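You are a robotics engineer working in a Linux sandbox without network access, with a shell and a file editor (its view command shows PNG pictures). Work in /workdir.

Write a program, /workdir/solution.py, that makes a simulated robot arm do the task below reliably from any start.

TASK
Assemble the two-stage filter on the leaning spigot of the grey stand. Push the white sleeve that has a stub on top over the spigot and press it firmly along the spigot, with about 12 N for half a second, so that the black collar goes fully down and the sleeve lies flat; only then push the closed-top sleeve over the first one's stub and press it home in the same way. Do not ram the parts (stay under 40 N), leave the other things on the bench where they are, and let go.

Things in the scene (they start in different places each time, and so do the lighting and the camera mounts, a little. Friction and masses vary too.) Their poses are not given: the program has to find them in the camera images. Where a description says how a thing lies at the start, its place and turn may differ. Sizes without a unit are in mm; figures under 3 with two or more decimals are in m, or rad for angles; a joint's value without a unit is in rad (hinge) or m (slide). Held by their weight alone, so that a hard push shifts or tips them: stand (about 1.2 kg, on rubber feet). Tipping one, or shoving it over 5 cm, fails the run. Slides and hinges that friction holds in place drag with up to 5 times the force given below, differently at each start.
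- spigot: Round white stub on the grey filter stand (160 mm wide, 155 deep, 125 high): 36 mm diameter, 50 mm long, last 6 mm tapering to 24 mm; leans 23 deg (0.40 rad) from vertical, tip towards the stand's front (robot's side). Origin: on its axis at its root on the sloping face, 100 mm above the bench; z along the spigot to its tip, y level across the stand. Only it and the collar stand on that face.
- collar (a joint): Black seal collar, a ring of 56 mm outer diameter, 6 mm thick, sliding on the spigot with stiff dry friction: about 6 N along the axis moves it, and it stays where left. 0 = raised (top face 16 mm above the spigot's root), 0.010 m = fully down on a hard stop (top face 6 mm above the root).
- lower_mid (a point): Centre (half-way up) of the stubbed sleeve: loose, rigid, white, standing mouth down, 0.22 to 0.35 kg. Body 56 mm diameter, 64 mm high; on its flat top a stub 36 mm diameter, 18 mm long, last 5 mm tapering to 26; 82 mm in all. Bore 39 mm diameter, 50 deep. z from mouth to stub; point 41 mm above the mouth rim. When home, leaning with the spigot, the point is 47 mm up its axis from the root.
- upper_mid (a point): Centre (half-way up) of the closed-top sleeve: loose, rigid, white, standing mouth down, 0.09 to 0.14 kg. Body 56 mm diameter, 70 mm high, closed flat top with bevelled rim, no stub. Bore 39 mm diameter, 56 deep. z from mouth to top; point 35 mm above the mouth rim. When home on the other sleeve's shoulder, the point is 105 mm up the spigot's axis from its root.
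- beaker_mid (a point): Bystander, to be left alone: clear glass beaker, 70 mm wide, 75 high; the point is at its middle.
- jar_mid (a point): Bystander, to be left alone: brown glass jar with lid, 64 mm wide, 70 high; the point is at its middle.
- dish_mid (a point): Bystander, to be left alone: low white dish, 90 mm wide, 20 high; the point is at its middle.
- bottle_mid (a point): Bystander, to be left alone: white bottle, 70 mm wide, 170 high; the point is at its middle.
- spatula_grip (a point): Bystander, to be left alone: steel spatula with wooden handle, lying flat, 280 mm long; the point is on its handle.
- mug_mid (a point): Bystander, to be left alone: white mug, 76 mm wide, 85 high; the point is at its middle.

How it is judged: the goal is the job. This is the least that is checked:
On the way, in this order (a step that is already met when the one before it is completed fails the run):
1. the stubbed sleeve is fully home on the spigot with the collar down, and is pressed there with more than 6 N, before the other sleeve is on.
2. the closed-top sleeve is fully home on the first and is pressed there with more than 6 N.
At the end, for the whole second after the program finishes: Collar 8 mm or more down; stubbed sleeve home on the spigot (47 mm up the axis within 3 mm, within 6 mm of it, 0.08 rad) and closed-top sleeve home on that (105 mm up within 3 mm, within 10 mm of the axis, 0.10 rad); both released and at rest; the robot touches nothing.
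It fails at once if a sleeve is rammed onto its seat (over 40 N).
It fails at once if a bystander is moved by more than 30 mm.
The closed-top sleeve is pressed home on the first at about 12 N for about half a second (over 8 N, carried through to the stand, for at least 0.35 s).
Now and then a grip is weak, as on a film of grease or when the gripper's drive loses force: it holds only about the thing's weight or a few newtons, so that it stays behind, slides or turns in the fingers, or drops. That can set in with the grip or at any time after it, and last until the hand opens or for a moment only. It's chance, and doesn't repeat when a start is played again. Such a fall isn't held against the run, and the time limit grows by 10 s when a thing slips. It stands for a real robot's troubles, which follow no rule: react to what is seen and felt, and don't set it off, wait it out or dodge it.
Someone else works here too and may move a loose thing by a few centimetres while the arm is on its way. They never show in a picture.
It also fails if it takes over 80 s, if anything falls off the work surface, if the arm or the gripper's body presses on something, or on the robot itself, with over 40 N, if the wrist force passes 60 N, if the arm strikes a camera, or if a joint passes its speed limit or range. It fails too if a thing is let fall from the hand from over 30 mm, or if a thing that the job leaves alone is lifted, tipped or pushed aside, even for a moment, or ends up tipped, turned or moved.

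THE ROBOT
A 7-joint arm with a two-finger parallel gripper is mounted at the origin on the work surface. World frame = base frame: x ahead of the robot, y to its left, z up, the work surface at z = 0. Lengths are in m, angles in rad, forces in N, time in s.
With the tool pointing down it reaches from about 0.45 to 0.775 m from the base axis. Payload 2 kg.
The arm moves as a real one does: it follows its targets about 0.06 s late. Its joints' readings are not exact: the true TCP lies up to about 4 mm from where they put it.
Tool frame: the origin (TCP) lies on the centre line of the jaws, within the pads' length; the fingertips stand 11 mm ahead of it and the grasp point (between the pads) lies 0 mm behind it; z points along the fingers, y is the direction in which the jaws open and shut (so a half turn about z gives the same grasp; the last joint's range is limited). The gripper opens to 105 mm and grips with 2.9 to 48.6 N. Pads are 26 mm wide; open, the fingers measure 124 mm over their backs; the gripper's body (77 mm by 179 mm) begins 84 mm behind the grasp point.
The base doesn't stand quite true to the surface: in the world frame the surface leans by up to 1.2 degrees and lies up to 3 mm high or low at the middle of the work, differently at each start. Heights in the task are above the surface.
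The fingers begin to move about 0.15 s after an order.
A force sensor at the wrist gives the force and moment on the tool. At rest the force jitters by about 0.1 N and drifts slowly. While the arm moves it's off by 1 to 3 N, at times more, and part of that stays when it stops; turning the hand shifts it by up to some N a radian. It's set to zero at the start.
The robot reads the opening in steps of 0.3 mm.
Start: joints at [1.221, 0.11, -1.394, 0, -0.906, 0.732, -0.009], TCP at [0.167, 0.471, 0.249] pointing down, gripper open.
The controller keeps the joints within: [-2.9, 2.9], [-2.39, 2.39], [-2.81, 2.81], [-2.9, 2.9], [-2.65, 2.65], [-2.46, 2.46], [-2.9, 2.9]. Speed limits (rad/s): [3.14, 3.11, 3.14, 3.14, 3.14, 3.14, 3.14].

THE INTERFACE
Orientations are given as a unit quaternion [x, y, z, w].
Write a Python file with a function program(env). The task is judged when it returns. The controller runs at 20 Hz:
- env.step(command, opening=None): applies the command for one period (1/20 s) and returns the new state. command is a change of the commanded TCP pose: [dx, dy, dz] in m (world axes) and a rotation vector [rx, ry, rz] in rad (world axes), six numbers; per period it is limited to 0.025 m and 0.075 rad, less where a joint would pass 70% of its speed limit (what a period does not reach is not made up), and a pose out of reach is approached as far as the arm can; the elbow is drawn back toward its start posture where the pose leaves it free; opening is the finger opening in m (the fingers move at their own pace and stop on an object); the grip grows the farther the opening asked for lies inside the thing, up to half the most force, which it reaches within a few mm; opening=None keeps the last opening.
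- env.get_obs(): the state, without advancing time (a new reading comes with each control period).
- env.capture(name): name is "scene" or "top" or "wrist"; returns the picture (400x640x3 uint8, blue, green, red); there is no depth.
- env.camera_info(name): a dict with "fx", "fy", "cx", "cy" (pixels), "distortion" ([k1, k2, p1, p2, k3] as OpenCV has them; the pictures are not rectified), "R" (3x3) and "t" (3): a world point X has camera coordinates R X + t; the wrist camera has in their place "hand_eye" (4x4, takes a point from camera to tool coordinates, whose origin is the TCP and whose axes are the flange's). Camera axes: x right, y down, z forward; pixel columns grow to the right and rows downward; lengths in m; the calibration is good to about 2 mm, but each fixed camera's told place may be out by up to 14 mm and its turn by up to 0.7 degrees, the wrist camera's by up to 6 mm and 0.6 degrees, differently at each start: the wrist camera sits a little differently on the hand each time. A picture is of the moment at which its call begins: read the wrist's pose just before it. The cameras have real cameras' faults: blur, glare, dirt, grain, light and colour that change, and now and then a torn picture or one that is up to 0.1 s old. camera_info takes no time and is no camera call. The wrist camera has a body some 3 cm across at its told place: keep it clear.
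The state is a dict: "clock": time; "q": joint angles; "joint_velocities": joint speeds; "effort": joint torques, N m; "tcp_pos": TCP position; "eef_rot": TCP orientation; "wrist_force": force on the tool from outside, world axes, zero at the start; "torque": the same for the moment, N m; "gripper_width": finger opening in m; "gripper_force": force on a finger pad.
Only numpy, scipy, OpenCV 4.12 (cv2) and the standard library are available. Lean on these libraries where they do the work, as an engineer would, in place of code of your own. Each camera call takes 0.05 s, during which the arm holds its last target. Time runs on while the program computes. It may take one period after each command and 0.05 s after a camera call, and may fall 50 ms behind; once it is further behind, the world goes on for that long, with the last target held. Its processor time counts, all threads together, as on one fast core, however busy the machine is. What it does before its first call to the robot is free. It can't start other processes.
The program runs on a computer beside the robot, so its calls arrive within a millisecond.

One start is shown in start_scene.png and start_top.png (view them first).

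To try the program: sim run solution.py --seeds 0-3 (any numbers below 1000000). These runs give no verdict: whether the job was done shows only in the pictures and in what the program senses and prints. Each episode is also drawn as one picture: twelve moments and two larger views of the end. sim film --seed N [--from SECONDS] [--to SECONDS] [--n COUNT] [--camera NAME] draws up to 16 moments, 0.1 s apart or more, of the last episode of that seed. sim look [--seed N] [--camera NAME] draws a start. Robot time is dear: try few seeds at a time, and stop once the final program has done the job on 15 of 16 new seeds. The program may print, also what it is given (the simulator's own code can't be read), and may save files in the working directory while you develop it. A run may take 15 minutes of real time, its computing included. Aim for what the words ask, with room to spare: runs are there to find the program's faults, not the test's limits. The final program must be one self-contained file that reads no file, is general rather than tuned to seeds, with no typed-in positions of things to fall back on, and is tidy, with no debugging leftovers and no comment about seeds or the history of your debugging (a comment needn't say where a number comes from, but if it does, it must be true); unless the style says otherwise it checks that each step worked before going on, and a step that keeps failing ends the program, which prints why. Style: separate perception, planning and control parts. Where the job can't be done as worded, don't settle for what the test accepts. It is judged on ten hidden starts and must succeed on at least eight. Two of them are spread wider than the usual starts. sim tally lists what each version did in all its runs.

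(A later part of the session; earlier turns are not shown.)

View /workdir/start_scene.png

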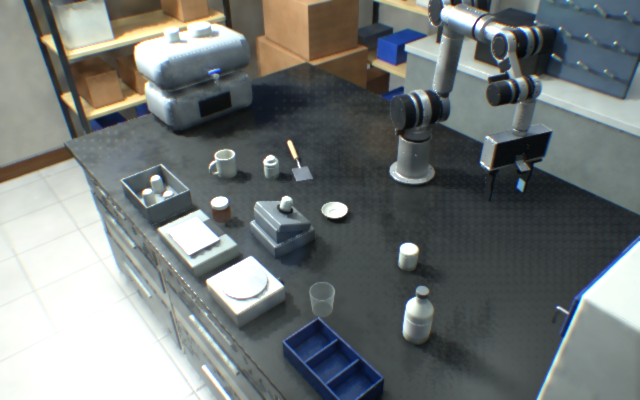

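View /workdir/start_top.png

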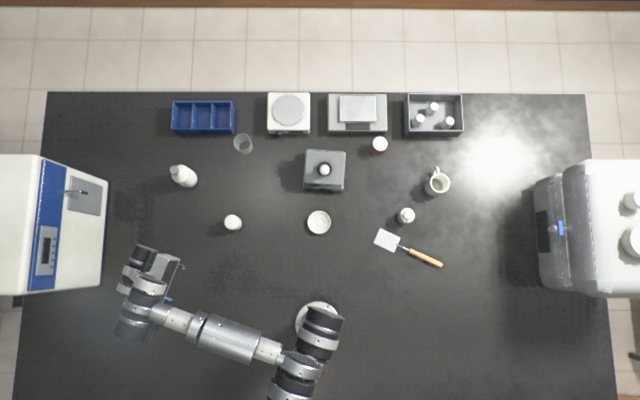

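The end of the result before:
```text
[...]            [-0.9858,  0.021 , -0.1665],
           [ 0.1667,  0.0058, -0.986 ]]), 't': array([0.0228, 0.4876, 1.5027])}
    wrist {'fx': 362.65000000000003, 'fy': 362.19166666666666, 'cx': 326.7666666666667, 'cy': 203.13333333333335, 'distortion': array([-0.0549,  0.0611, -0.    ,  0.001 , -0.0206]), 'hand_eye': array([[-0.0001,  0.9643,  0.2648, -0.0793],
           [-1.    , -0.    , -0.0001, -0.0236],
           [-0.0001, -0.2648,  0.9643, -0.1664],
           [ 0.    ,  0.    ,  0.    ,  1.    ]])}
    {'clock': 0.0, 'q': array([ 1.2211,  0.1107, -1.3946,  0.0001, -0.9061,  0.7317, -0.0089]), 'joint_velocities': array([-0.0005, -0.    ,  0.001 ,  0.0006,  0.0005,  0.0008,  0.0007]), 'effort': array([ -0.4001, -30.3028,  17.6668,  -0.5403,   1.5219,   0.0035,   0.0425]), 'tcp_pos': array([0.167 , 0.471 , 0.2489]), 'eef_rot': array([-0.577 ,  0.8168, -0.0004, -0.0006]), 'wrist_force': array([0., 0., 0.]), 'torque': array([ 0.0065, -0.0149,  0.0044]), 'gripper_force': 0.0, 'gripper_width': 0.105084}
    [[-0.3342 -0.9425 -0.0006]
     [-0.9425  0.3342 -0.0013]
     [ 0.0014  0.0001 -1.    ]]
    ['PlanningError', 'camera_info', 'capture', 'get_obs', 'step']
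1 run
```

```bash
cd /workdir; cat > dev/p1.py <<'E'
import numpy as np, cv2, pickle, time, os, glob
from scipy.spatial.transform import Rotation as Rot
np.set_printoptions(precision=4,suppress=True,linewidth=150)
def down(yaw,tilt=0):
    return Rot.from_euler('z',yaw)*Rot.from_euler('y',-tilt)*Rot.from_matrix([[-1,0,0],[0,1,0],[0,0,-1]])
def program(env):
    D={'info':{n:env.camera_info(n) for n in ('scene','top','wrist')},'shots':[]}
    def shot(n,tag):
        o=env.get_obs(); D['shots'].append((n,tag,o,env.capture(n)))
    o=env.get_obs(); st={'p':o['tcp_pos'].copy(),'R':Rot.from_quat(o['eef_rot'])}
    def move(p,R,v=0.35,w=1.0,op=None):
        p=np.array(p);dp=p-st['p'];dr=(R*st['R'].inv()).as_rotvec()
        T=max(np.linalg.norm(dp)/v,np.linalg.norm(dr)/w,0.3)*1.57;n=int(T*20)+1
        s=(1-np.cos(np.pi*np.arange(n+1)/n))/2
        for d in np.diff(s): env.step(np.r_[dp*d,dr*d],op)
        for i in range(6):
            o=env.step(np.zeros(6))
            if i in(1,3,5): print(round(o['clock'],2),o['tcp_pos']-p,(Rot.from_quat(o['eef_rot'])*R.inv()).as_rotvec(),o['wrist_force'])
        print('  q',o['q'])
        st['p']=p;st['R']=R
    shot('top','0');shot('scene','0');shot('wrist','0')
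    for i,(p,y,t) in enumerate([((0.45,0.27,0.32),0.3,0.15),((0.5,0.0,0.32),0,0.15),((0.45,-0.27,0.32),-0.3,0.15),((0.5,0,0.24),0,0.4),((0.55,0,0.22),0,0),((0.6,-0.05,0.22),1.2,0),((0.6,0.05,0.22),-1.2,0)]):
        move(p,down(y,t)); shot('wrist',str(i+1))
    shot('top','1');shot('scene','1')
    k=len(glob.glob('data/p1_*'))
    pickle.dump(D,open(f'data/p1_{time.time_ns()}.pkl','wb'))
E
sim run dev/p1.py --seeds 1; ls data pics
python3 -c "
import cv2,numpy as np,pickle,glob
D=pickle.load(open(sorted(glob.glob('data/p1_*'))[-1],'rb'))
I=[s[3] for s in D['shots']][3:]
cv2.imwrite('a.png',np.vstack([np.hstack(I[i:i+3]) for i in (0,3,6)]))
"
```

View /workdir/a.png

```text
seed 1: ran (15.75 s)
  peaks (forces smoothed over 0.04 s; joint_speed as a share of its limit): {'wrist_N': 1.27, 'joint_speed': 0.4}
  printed:
    1.85 [-0.0004 -0.0004  0.0006] [ 0.0009 -0.001  -0.0008] [-3.1577 -0.5451 -0.0497]
    1.95 [-0.0004 -0.0003  0.0005] [ 0.0008 -0.0006 -0.0009] [-3.2341 -0.4483 -0.4188]
    2.05 [-0.0001 -0.0002  0.0006] [ 0.0009 -0.0009 -0.0009] [-3.3034 -0.3754 -0.1213]
      q [ 0.5614  0.0375 -1.3273 -0.0385 -0.8978  0.7328  0.2572]
    3.45 [-0.0003 -0.002   0.0005] [-0.0035 -0.0015 -0.0029] [-4.2388  0.2022 -0.0958]
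    3.55 [-0.0001 -0.0014  0.0006] [-0.0021 -0.0019 -0.0024] [-4.0166  0.2993 -0.3709]
    3.65 [ 0.0001 -0.0011  0.0007] [-0.0014 -0.0022 -0.0021] [-4.0794  0.1282 -0.5481]
      q [-0.0111 -0.0322 -1.3921  0.     -0.9198  0.7097 -0.0091]
    5.05 [-0.0002  0.      0.0004] [-0.0003 -0.0009 -0.0007] [-4.9793  0.6927 -0.1046]
    5.15 [-0.0001  0.0001  0.0004] [-0.     -0.0009 -0.0006] [-4.7625  0.712  -0.1917]
    5.25 [-0.0001  0.0001  0.0003] [-0.     -0.0009 -0.0006] [-4.8824  0.6929 -0.4142]
      q [-0.5812  0.0373 -1.3268  0.0419 -0.8973  0.7352 -0.275 ]
    6.7 [0.0002 0.0018 0.0007] [0.0037 0.0001 0.0008] [-4.8455 -0.4469 -0.8097]
    6.8 [0.0005 0.0012 0.0011] [ 0.0021 -0.0013  0.0005] [-4.6315  0.0976 -1.2489]
    6.9 [0.0005 0.0009 0.0011] [ 0.0013 -0.0017  0.0004] [-4.5219  0.0045 -0.9441]
      q [-0.0121 -0.2469 -1.82    0.0066 -0.8136  0.3533 -0.0135]
    7.7 [ 0.0023 -0.0011 -0.0018] [ 0.0003 -0.0054 -0.0027] [-3.6385 -0.374   0.7713]
    7.8 [ 0.0008 -0.0006 -0.0011] [ 0.0002 -0.0028 -0.0017] [-3.896  -0.1285  0.7731]
    7.9 [ 0.0002 -0.0002 -0.0004] [ 0.0001 -0.0023 -0.0009] [-3.6958 -0.0822  0.1697]
      q [-0.0085  0.2481 -1.3116  0.0001 -0.8457  0.7339 -0.0076]
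    9.95 [-0.0006  0.0021  0.0021] [-0.0001 -0.001   0.0033] [-0.2597  0.0066 -0.2631]
    10.05 [-0.0005  0.001   0.0014] [-0.     -0.0004  0.0018] [0.1799 0.1727 0.2754]
    10.15 [-0.0003  0.0003  0.001 ] [-0.     -0.0003  0.0008] [ 0.0181 -0.0219  0.224 ]
      q [-0.09    0.387  -1.1433  0.     -0.806   0.805  -1.2908]
    14.1 [0.     0.0002 0.0007] [ 0.     -0.0003 -0.001 ] [-5.2738  3.5731  0.0976]
    14.2 [-0.      0.0005  0.0007] [ 0.     -0.0003 -0.0005] [-4.9907  3.4653  0.1105]
    14.3 [0.0003 0.0007 0.0008] [ 0.0001 -0.001  -0.0003] [-5.0652  3.4089  0.0753]
      q [ 0.0768  0.3877 -1.1433  0.     -0.8031  0.8064  1.2771]
seed 1 drawn, picture: /workdir/pics/film_2_1.png
1 run
data:
p1_1799223418195603209.pkl

pics:
film_2_1.png
look_1.png
look_10.png
look_11.png
look_12.png
look_13.png
look_2.png
look_3.png
look_4.png
look_5.png
look_6.png
look_7.png
look_8.png
look_9.png
```

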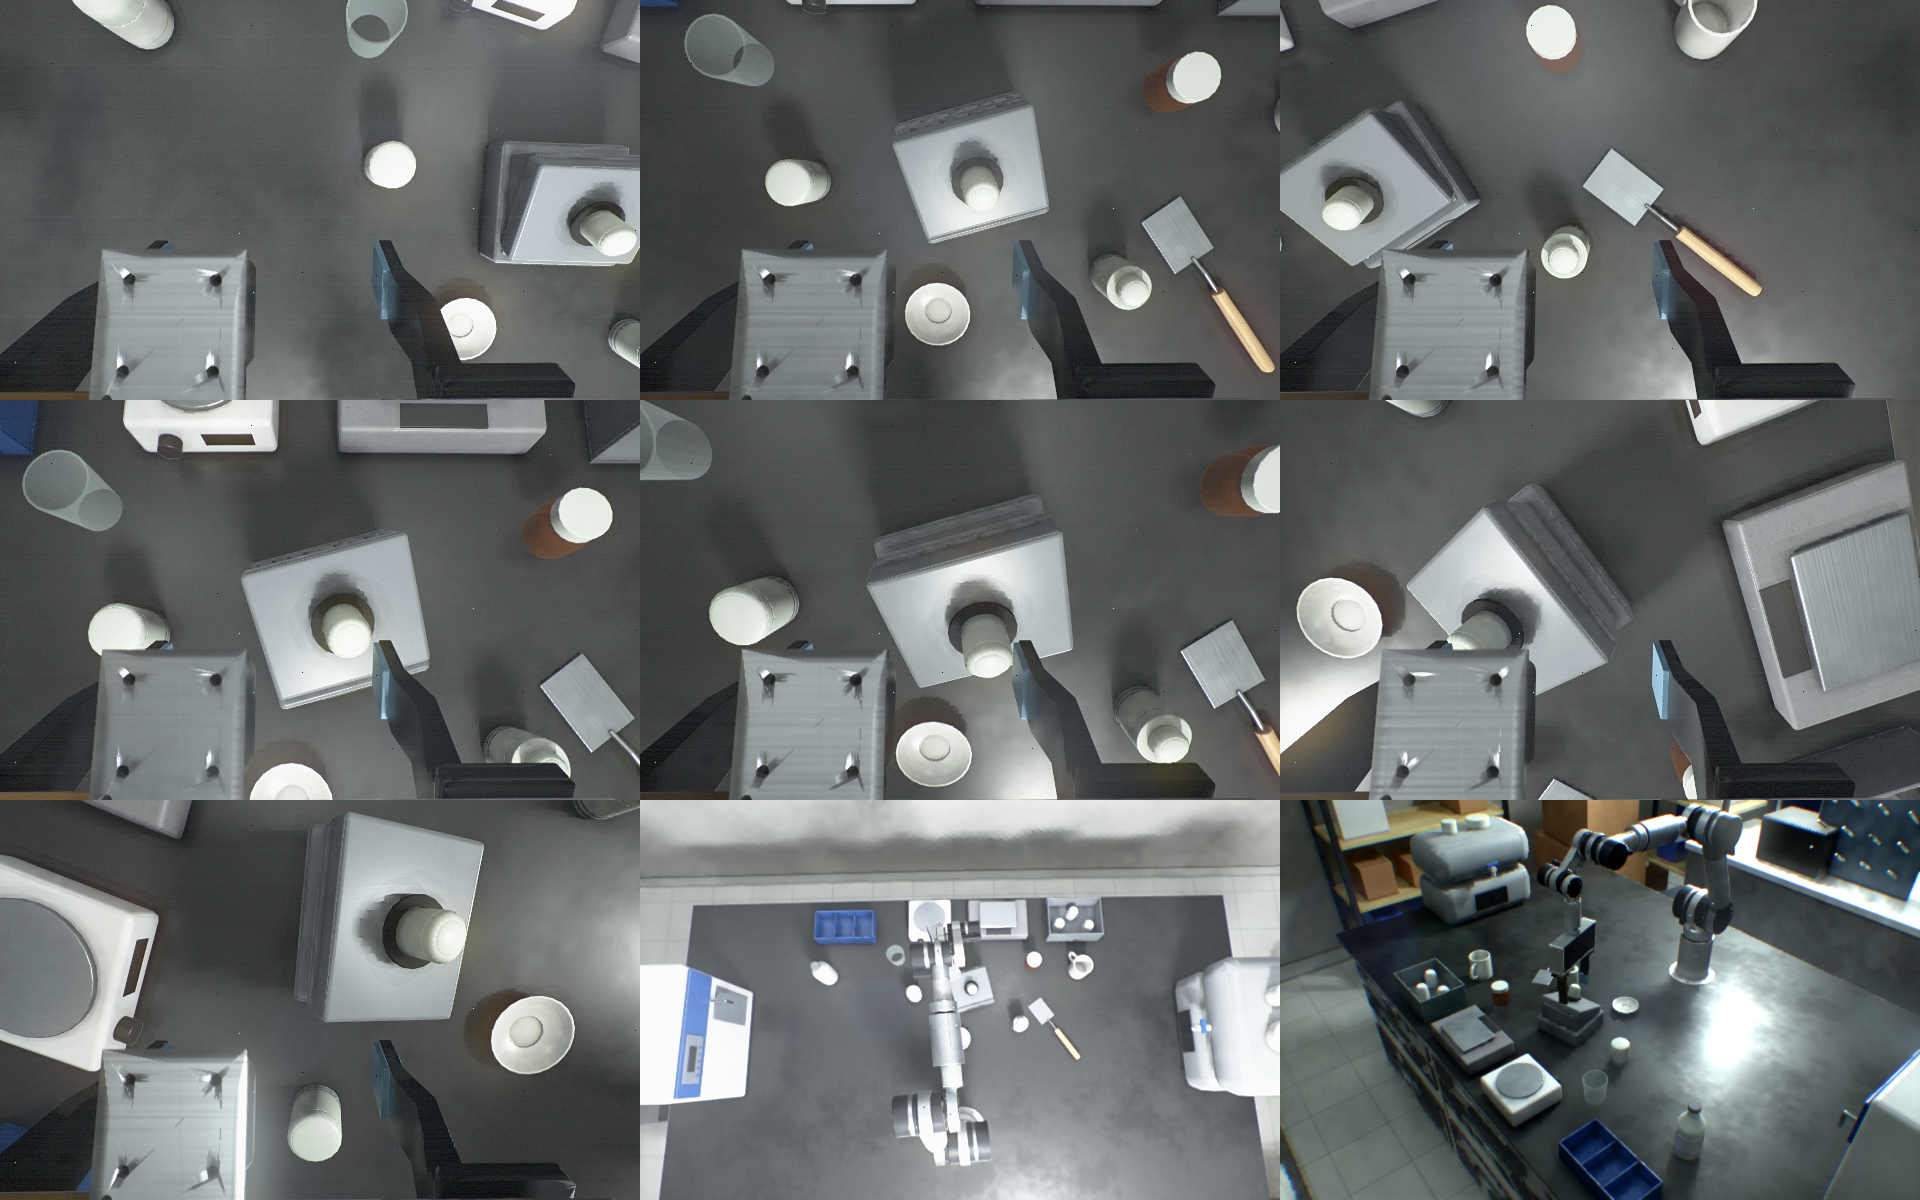

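```bash
cd /workdir; python3 -c "
import cv2,numpy as np,pickle,glob
D=pickle.load(open(sorted(glob.glob('data/p1_*'))[-1],'rb'))
I=[s[3] for s in D['shots']][3:]
def c(i,x,y): return cv2.resize(I[i][y:y+240,x:x+240],None,fx=4,fy=4,interpolation=cv2.INTER_CUBIC)
cv2.imwrite('a.png',np.vstack([np.hstack([c(3,220,100),c(4,210,70)]),np.hstack([c(6,270,0),c(2,0,60)])]))
def c(i,x,y): return cv2.resize(I[i][y:y+120,x:x+120],None,fx=4,fy=4,interpolation=cv2.INTER_CUBIC)
cv2.imwrite('b.png',np.vstack([np.hstack([c(0,330,105),c(1,100,120),c(4,55,150),c(6,255,265)]),np.hstack([c(1,420,220),c(2,225,190),c(4,455,265),c(3,470,280)])]))
"
```

View /workdir/a.png

View /workdir/b.png

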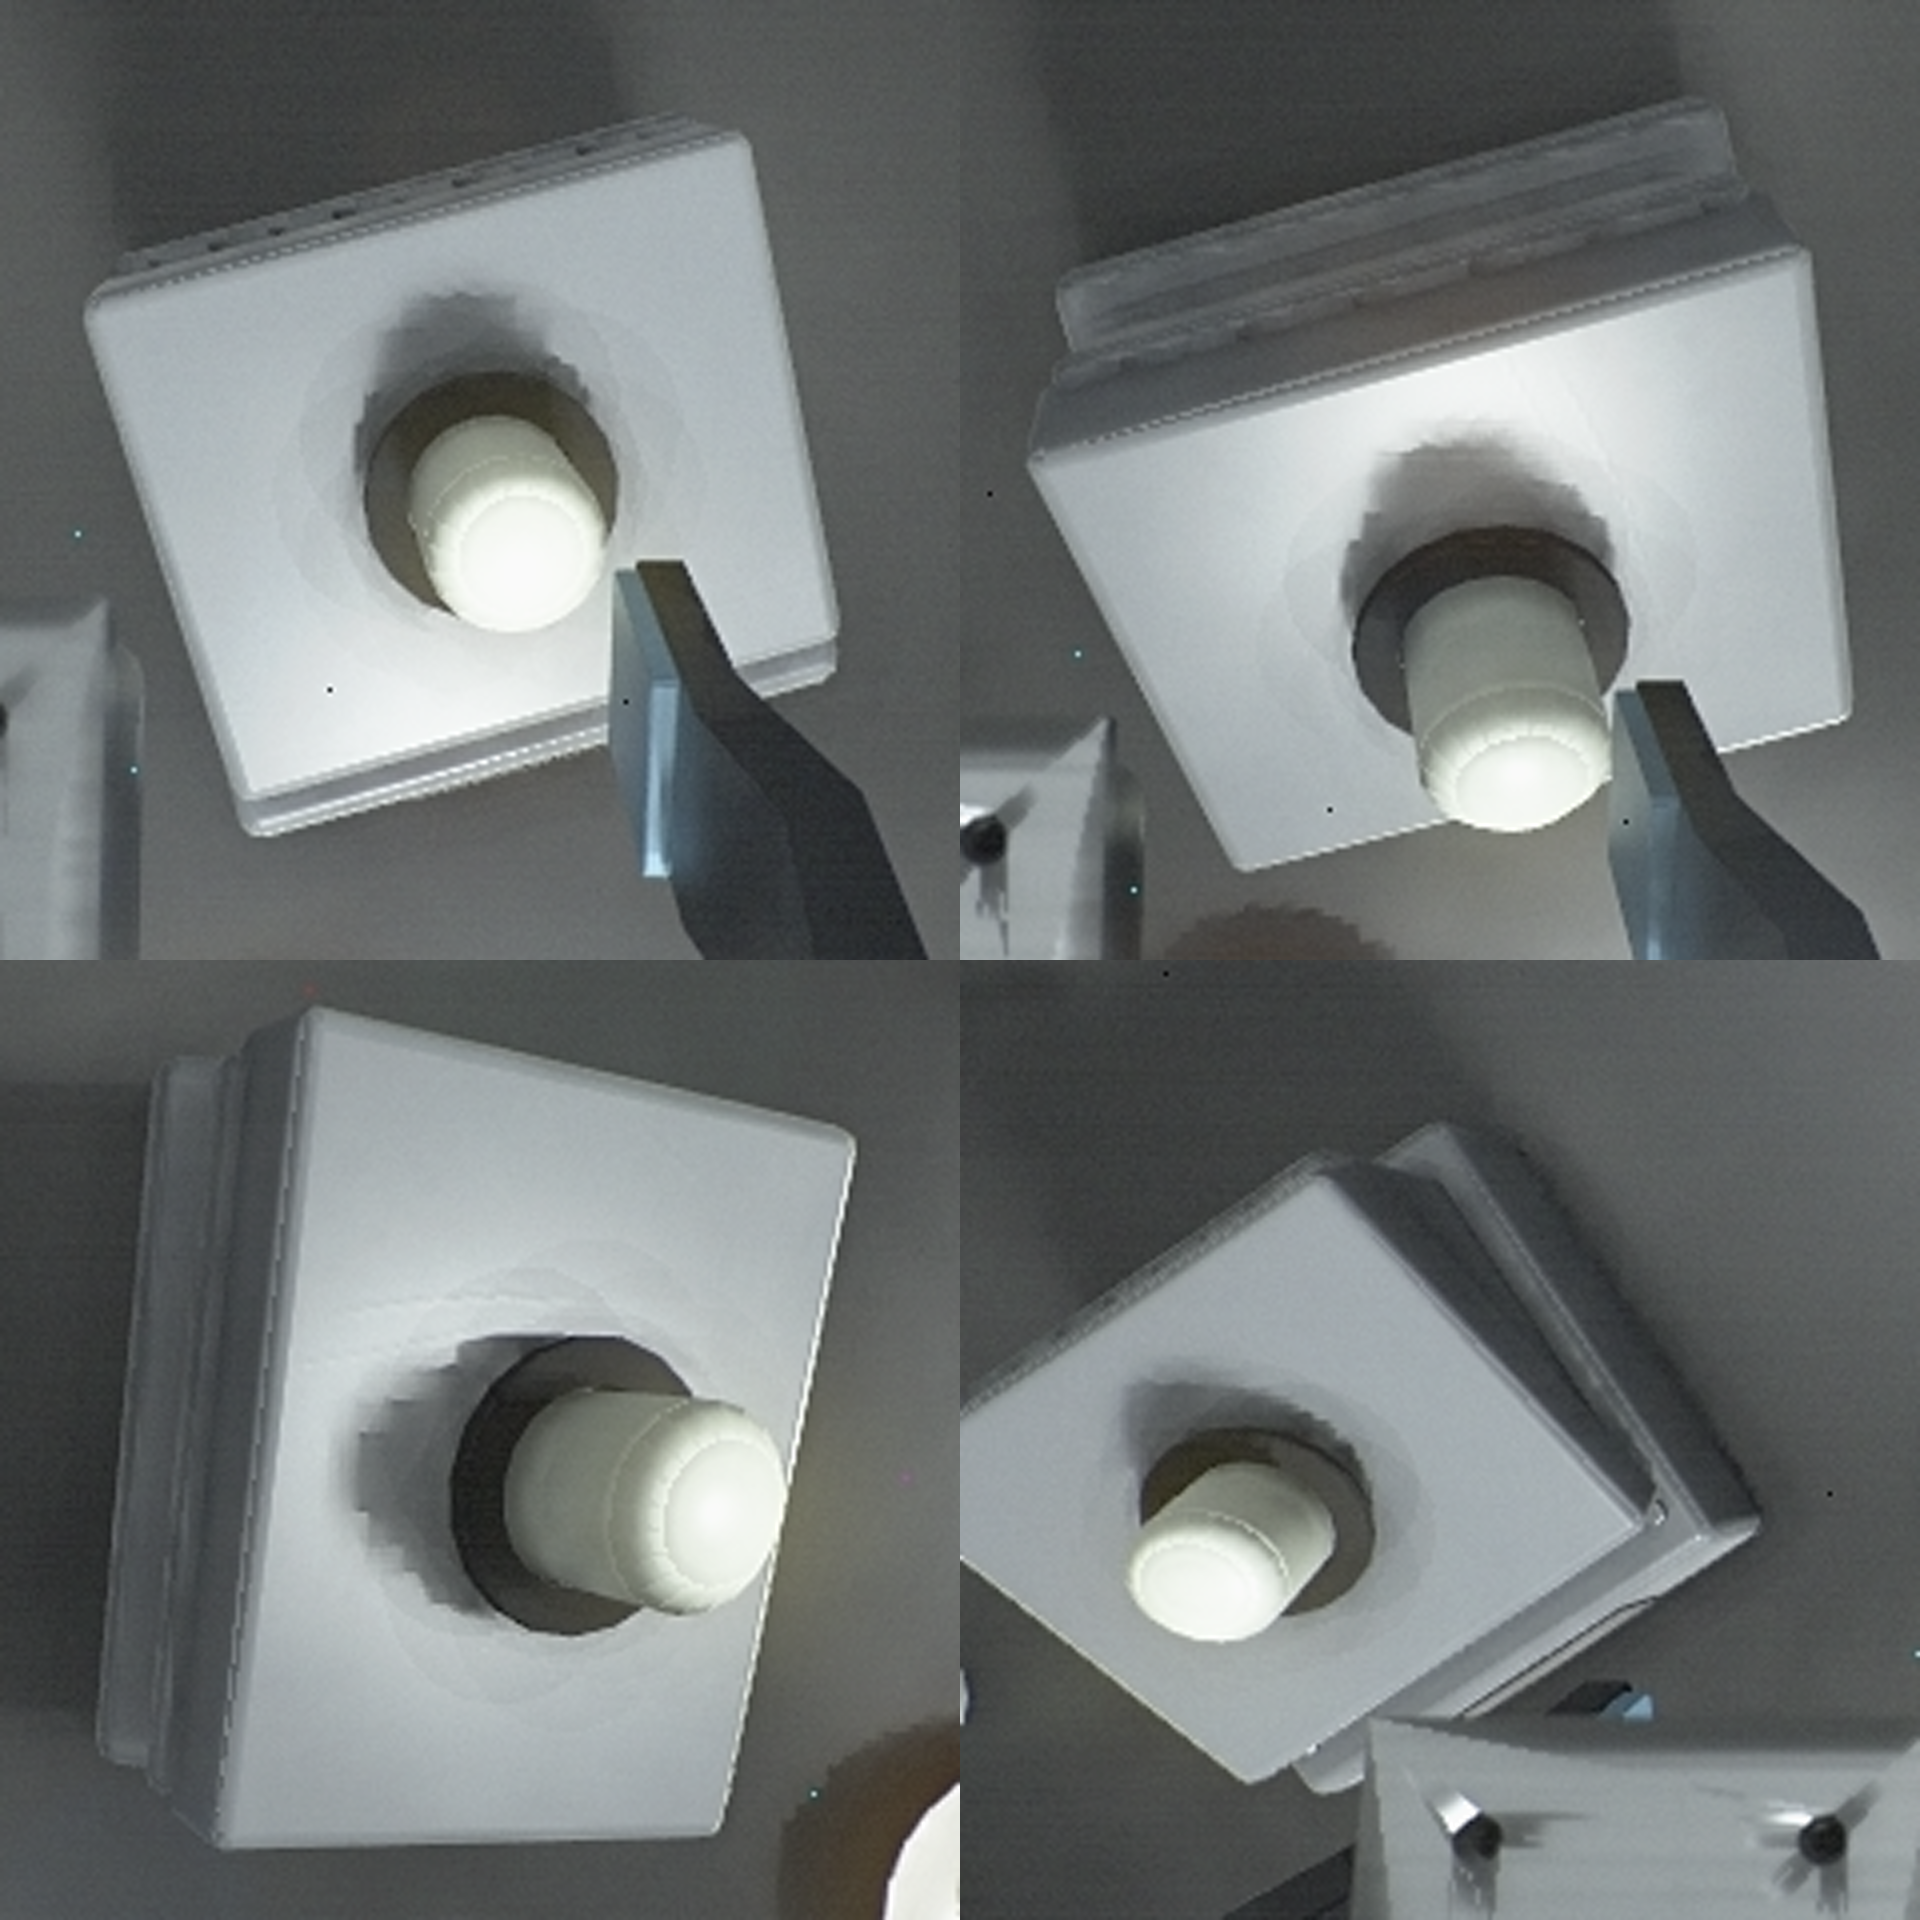

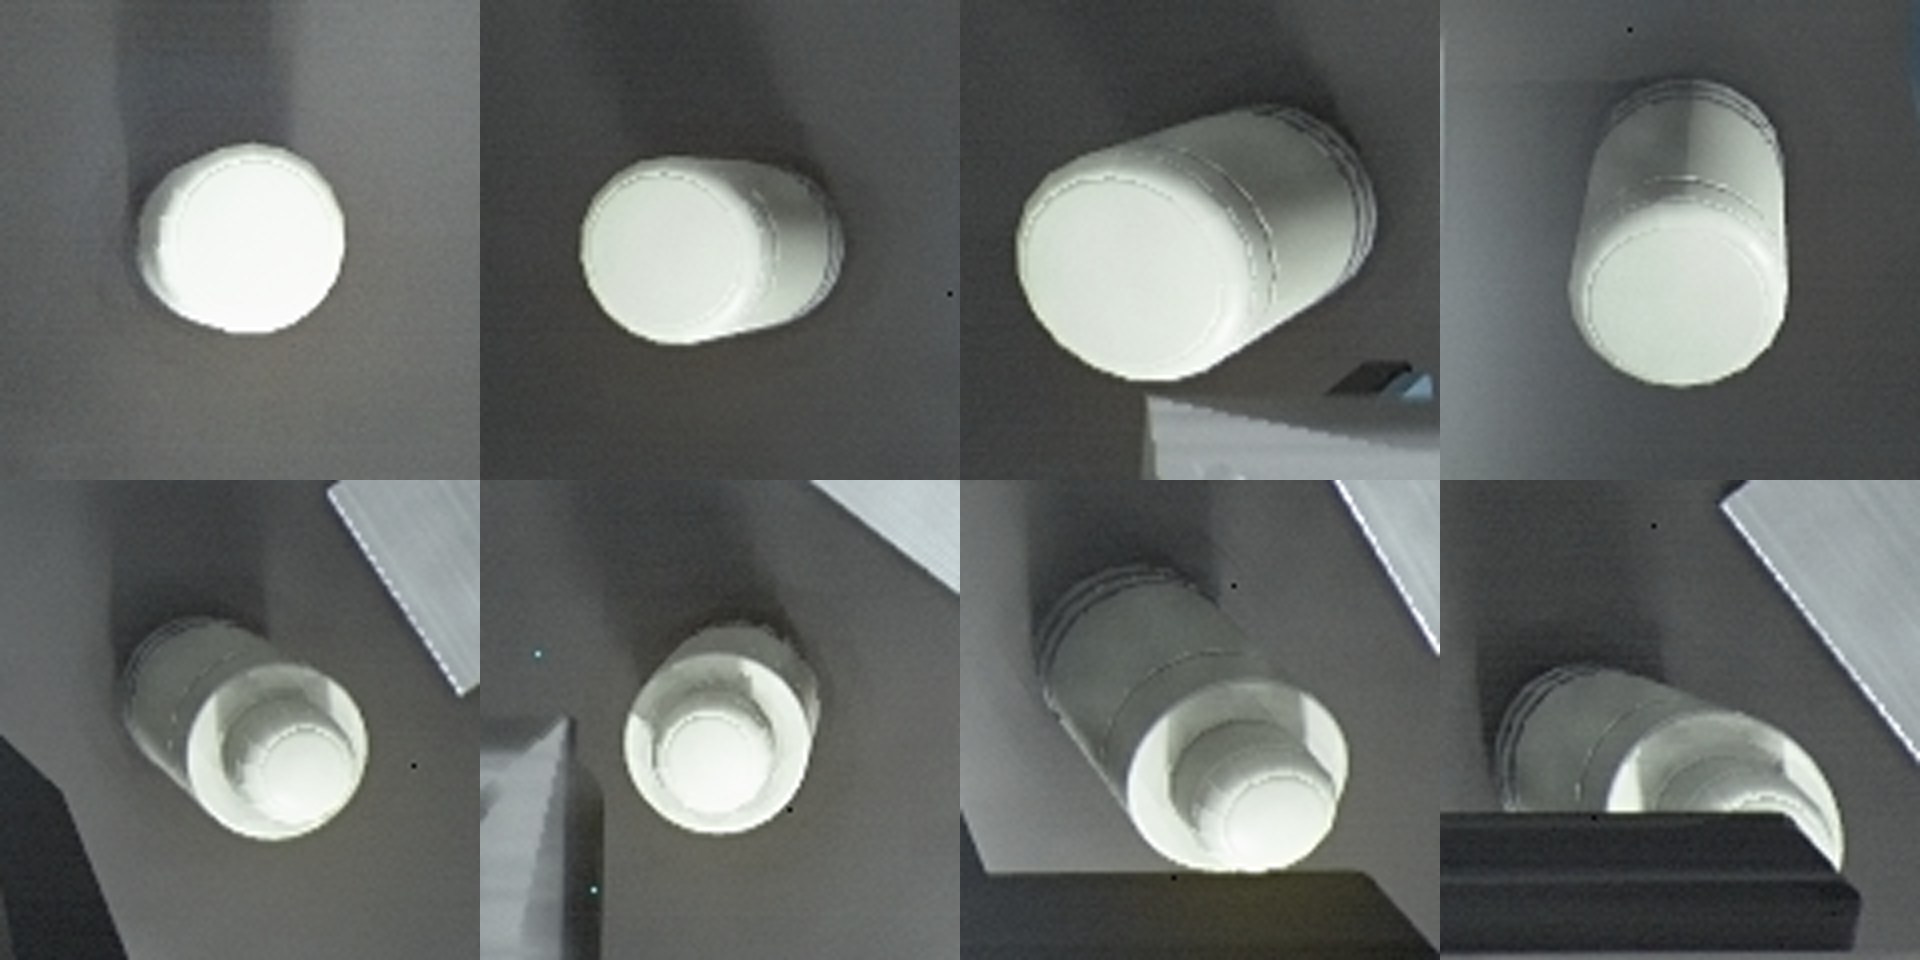

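```bash
cd /workdir; python3 - <<'E'
s=open('dev/p1.py').read()
a=s.index("    for i,(p,y,t)"); b=s.index("    k=len")
s=s[:a]+'''    for i,(p,y,t) in enumerate([((0.38,0.17,0.42),0.1,0.28),((0.38,-0.17,0.42),-0.1,0.28),((0.53,0.06,0.27),-0.7,0.15),((0.48,0,0.27),0,0.4),((0.53,-0.06,0.27),0.7,0.15)]):
        move(p,down(y,t),0.45,1.0); shot('wrist',str(i+1))
    for i in range(20): env.step(np.zeros(6),0.056)
    shot('wrist','56')
'''+s[b:]
s=s.replace("if i in(1,3,5): print","if 0: print").replace("print('  q',o['q'])","pass").replace('p1_','p2_')
open('dev/p2.py','w').write(s)
E
sim run dev/p2.py --seeds 2-7
python3 -c "
import cv2,numpy as np,pickle,glob
R=[]
for f in sorted(glob.glob('data/p2_*')):
    D=pickle.load(open(f,'rb'))
    I=[s[3] for s in D['shots']][3:]
    R.append(np.hstack([I[0],I[1],I[3],I[5]]))
cv2.imwrite('a.png',cv2.resize(np.vstack(R),None,fx=.78,fy=.78,interpolation=cv2.INTER_AREA))
"
```

View /workdir/a.png

```text
seed 2: ran (10.8 s)
  peaks (forces smoothed over 0.04 s; joint_speed as a share of its limit): {'wrist_N': 1.31, 'joint_speed': 0.61}
seed 3: ran (10.8 s)
  peaks (forces smoothed over 0.04 s; joint_speed as a share of its limit): {'wrist_N': 1.3, 'joint_speed': 0.61}
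seed 4: ran (10.8 s)
  peaks (forces smoothed over 0.04 s; joint_speed as a share of its limit): {'wrist_N': 1.3, 'joint_speed': 0.61}
seed 5: ran (10.8 s)
  peaks (forces smoothed over 0.04 s; joint_speed as a share of its limit): {'wrist_N': 1.3, 'joint_speed': 0.61}
seed 6: ran (10.8 s)
  peaks (forces smoothed over 0.04 s; joint_speed as a share of its limit): {'wrist_N': 1.3, 'joint_speed': 0.61}
seed 7: ran (10.8 s)
  peaks (forces smoothed over 0.04 s; joint_speed as a share of its limit): {'wrist_N': 1.3, 'joint_speed': 0.61}
seed 2 drawn, picture: /workdir/pics/film_8_2.png
seed 3 drawn, picture: /workdir/pics/film_8_3.png
seed 4 drawn, picture: /workdir/pics/film_8_4.png
seed 5 drawn, picture: /workdir/pics/film_8_5.png
seed 6 drawn, picture: /workdir/pics/film_8_6.png
seed 7 drawn, picture: /workdir/pics/film_8_7.png
6 run
```

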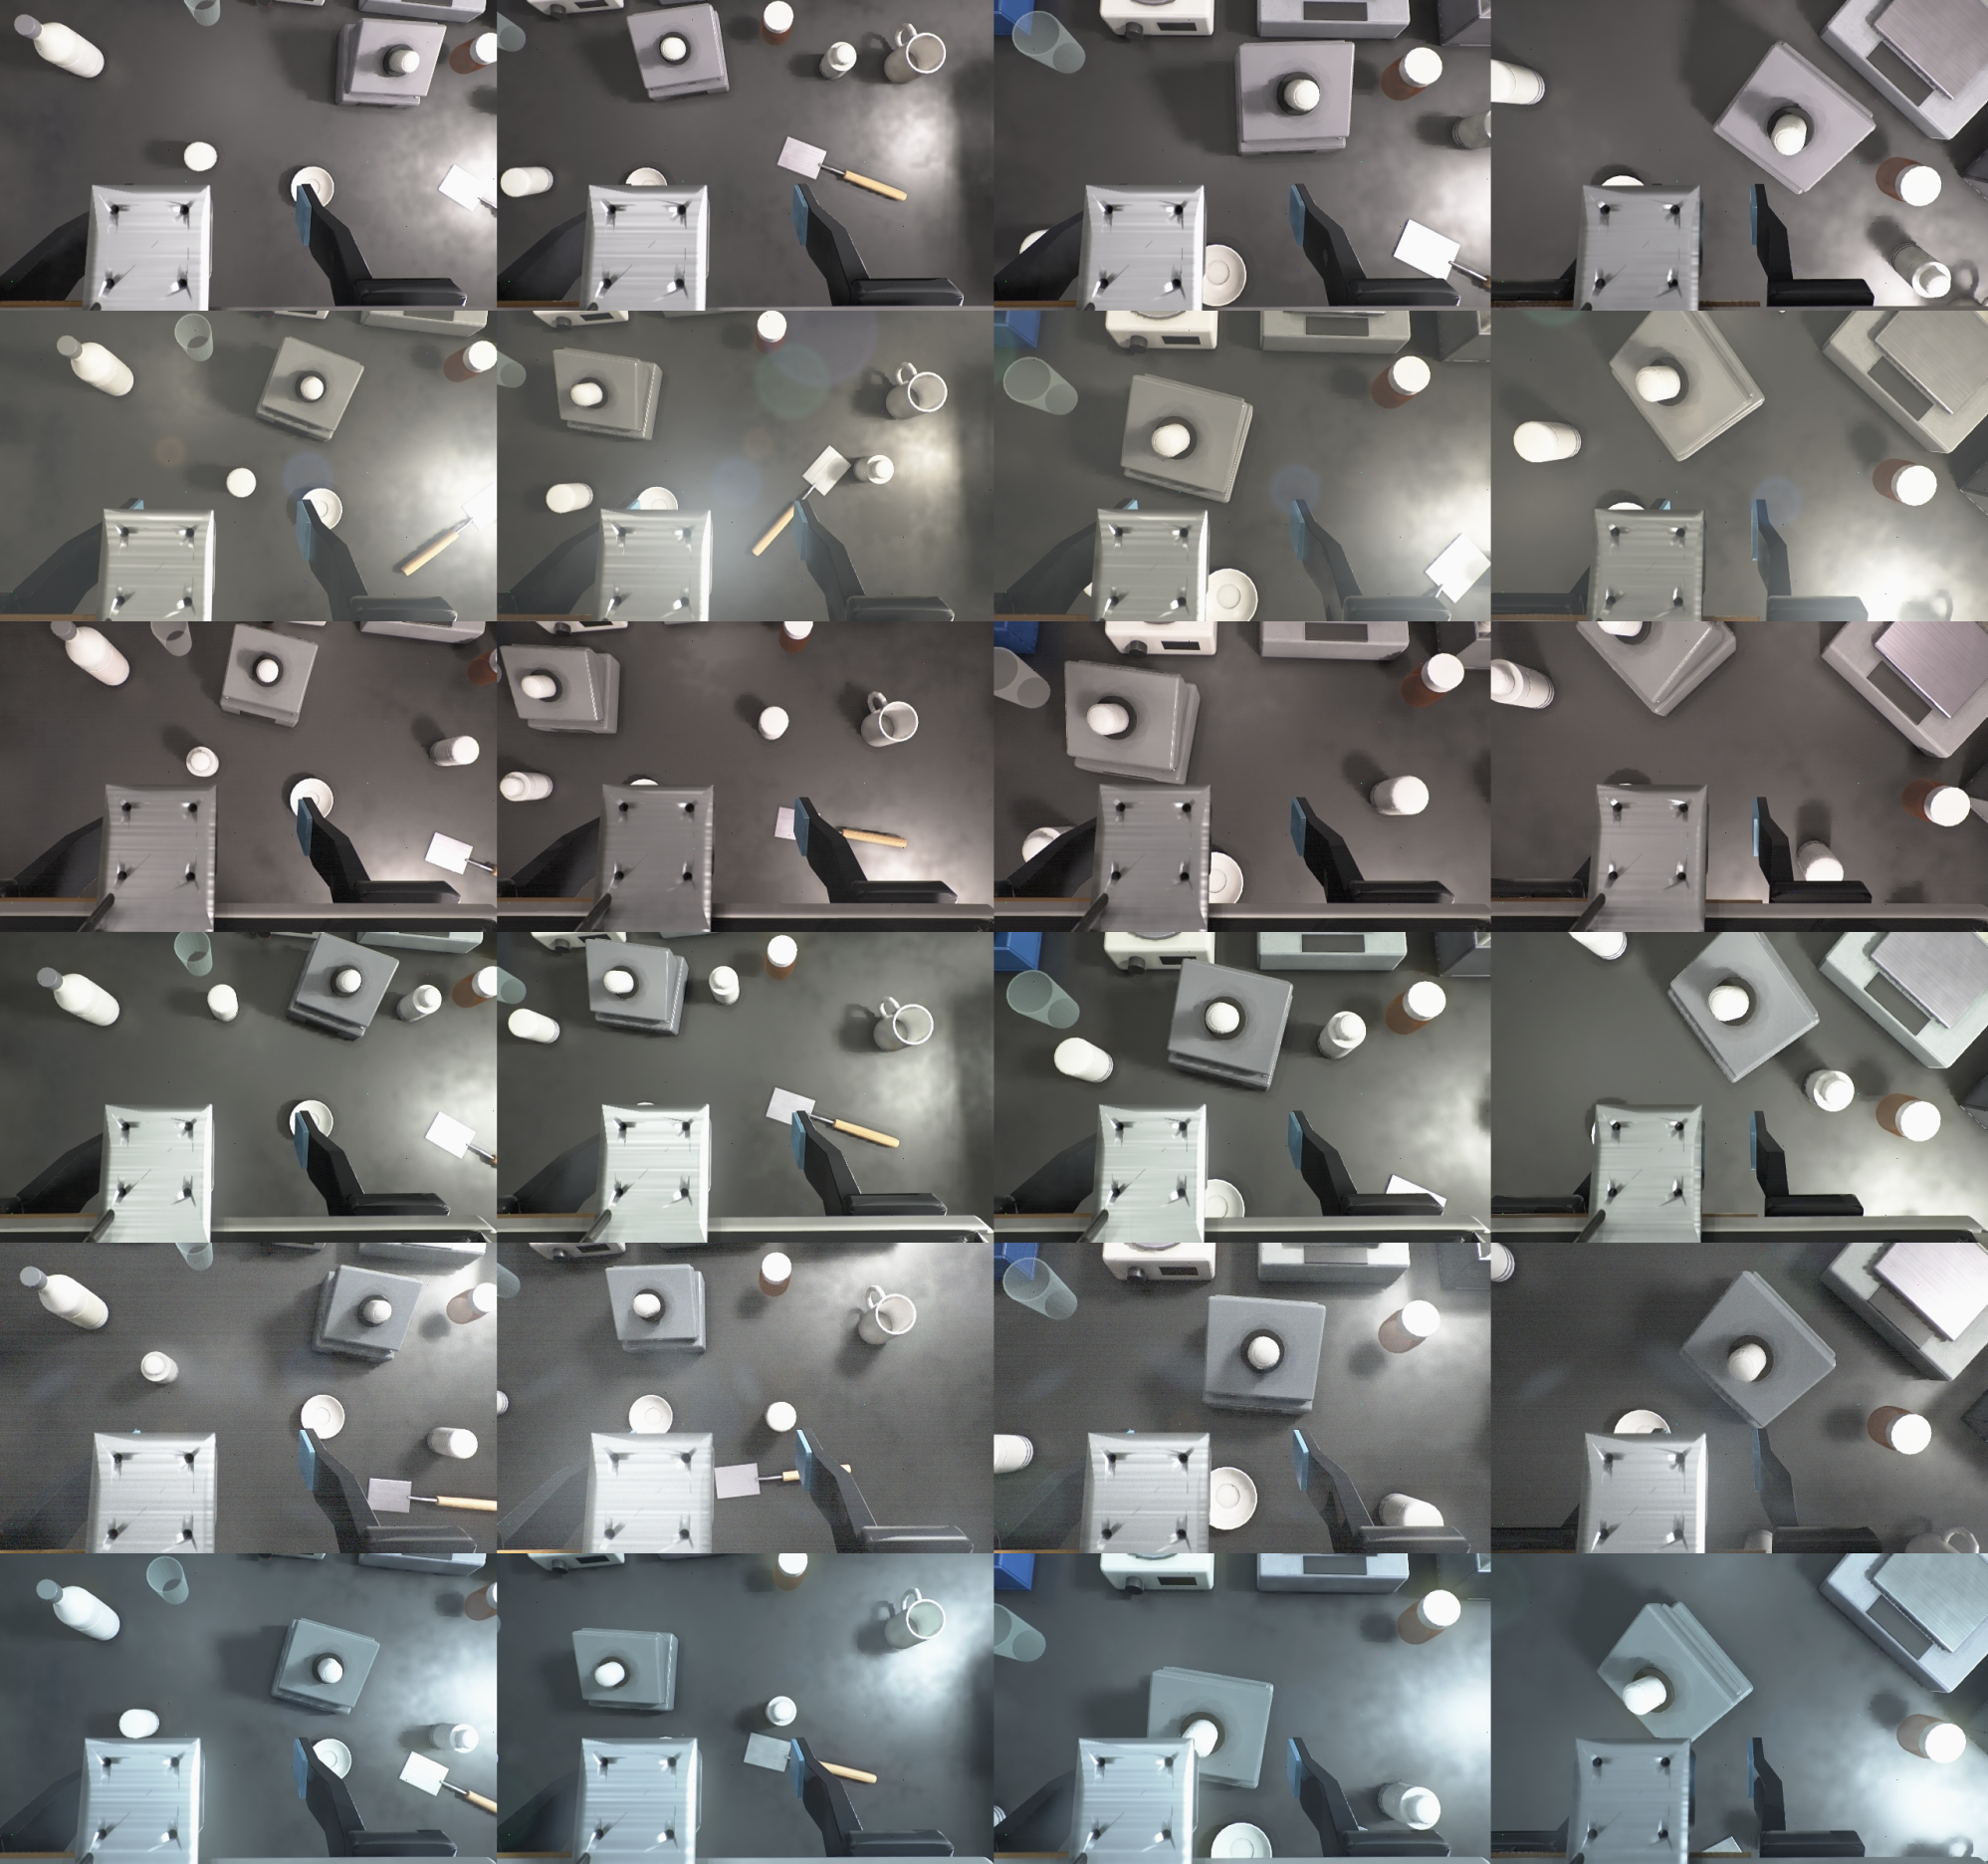

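```bash
cd /workdir; cat > dev/geo.py <<'E'
import numpy as np,cv2,pickle,glob
from scipy.spatial.transform import Rotation as Rot
from scipy.optimize import least_squares
np.set_printoptions(precision=4,suppress=True,linewidth=150)
for f in sorted(glob.glob('data/p2_*')):
    D=pickle.load(open(f,'rb'));i=D['info']['wrist'];H=i['hand_eye'];print(H[:3,3],Rot.from_matrix(H[:3,:3]).as_euler('xyz'),i['fx'],i['cx'],i['cy'],i['distortion'])
D=pickle.load(open(sorted(glob.glob('data/p1_*'))[-1],'rb'))
S=D['shots'][3:];i=D['info']['wrist'];K=np.array([[i['fx'],0,i['cx']],[0,i['fy'],i['cy']],[0,0,1]])
pts={3:((220,100),[(80,300),(748,128),(840,635),(240,805),(520,552)]),4:((210,70),[(65,460),(850,245),(895,718),(278,876),(560,775)]),6:((270,0),[(215,890),(312,43),(860,170),(722,878),(720,552)])}
pts[6]=((270,0),[(215,890),(312,43),(860,170),(722,878),(720,552)])
def proj(k,X):
    o=S[k][2];T=np.eye(4);T[:3,:3]=Rot.from_quat(o['eef_rot']).as_matrix();T[:3,3]=o['tcp_pos'];C=np.linalg.inv(T@i['hand_eye'])
    return cv2.projectPoints(X,cv2.Rodrigues(C[:3,:3])[0],C[:3,3],K,i['distortion'])[0][:,0]
for order in ([0,1,2,3,4],[1,0,3,2,4]):
  def res(x):
    X=x.reshape(-1,3);return np.concatenate([(proj(k,X)-(np.array(o)+(np.array(p)[order if k==6 else [0,1,2,3,4]]+.5)/4-.5)).ravel() for k,(o,p) in pts.items()])
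  r=least_squares(res,np.tile([.6,0,.1],5));X=r.x.reshape(-1,3);print(r.cost,X,[np.linalg.norm(X[a]-X[(a+1)%4]) for a in range(4)],X[:4].mean(0),X[4]-X[:4].mean(0))
E
python3 dev/geo.py
```

```text
[-0.0793 -0.0236 -0.1664] [-0.268   0.0001 -1.5709] 362.65000000000003 326.7666666666667 203.13333333333335 [-0.0549  0.0611 -0.      0.001  -0.0206]
[-0.0793 -0.0236 -0.1664] [-0.268   0.0001 -1.5709] 362.65000000000003 326.7666666666667 203.13333333333335 [-0.0549  0.0611 -0.      0.001  -0.0206]
[-0.0793 -0.0236 -0.1664] [-0.268   0.0001 -1.5709] 362.65000000000003 326.7666666666667 203.13333333333335 [-0.0549  0.0611 -0.      0.001  -0.0206]
[-0.0793 -0.0236 -0.1664] [-0.268   0.0001 -1.5709] 362.65000000000003 326.7666666666667 203.13333333333335 [-0.0549  0.0611 -0.      0.001  -0.0206]
[-0.0793 -0.0236 -0.1664] [-0.268   0.0001 -1.5709] 362.65000000000003 326.7666666666667 203.13333333333335 [-0.0549  0.0611 -0.      0.001  -0.0206]
[-0.0793 -0.0236 -0.1664] [-0.268   0.0001 -1.5709] 362.65000000000003 326.7666666666667 203.13333333333335 [-0.0549  0.0611 -0.      0.001  -0.0206]
72.54901567099057 [[ 0.5744  0.0515  0.1227]
 [ 0.6135 -0.0932  0.1206]
 [ 0.5027 -0.123   0.0727]
 [ 0.4626  0.022   0.0742]
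 [ 0.5199 -0.0408  0.1425]] [np.float64(0.14981507656093243), np.float64(0.12434802399546864), np.float64(0.15044771713036303), np.float64(0.12536665966928615)] [ 0.5383 -0.0357  0.0975] [-0.0184 -0.0051  0.045 ]
46291.247632173225 [[ 0.5891  0.0032  0.0204]
 [ 0.5978 -0.0357  0.1722]
 [ 0.5048 -0.0598  0.1245]
 [ 0.4466 -0.0383 -0.0173]
 [ 0.5199 -0.0408  0.1425]] [np.float64(0.1569310815029456), np.float64(0.1073272061268201), np.float64(0.1547182279764205), np.float64(0.15319291517498476)] [ 0.5346 -0.0326  0.0749] [-0.0147 -0.0081  0.0676]
```

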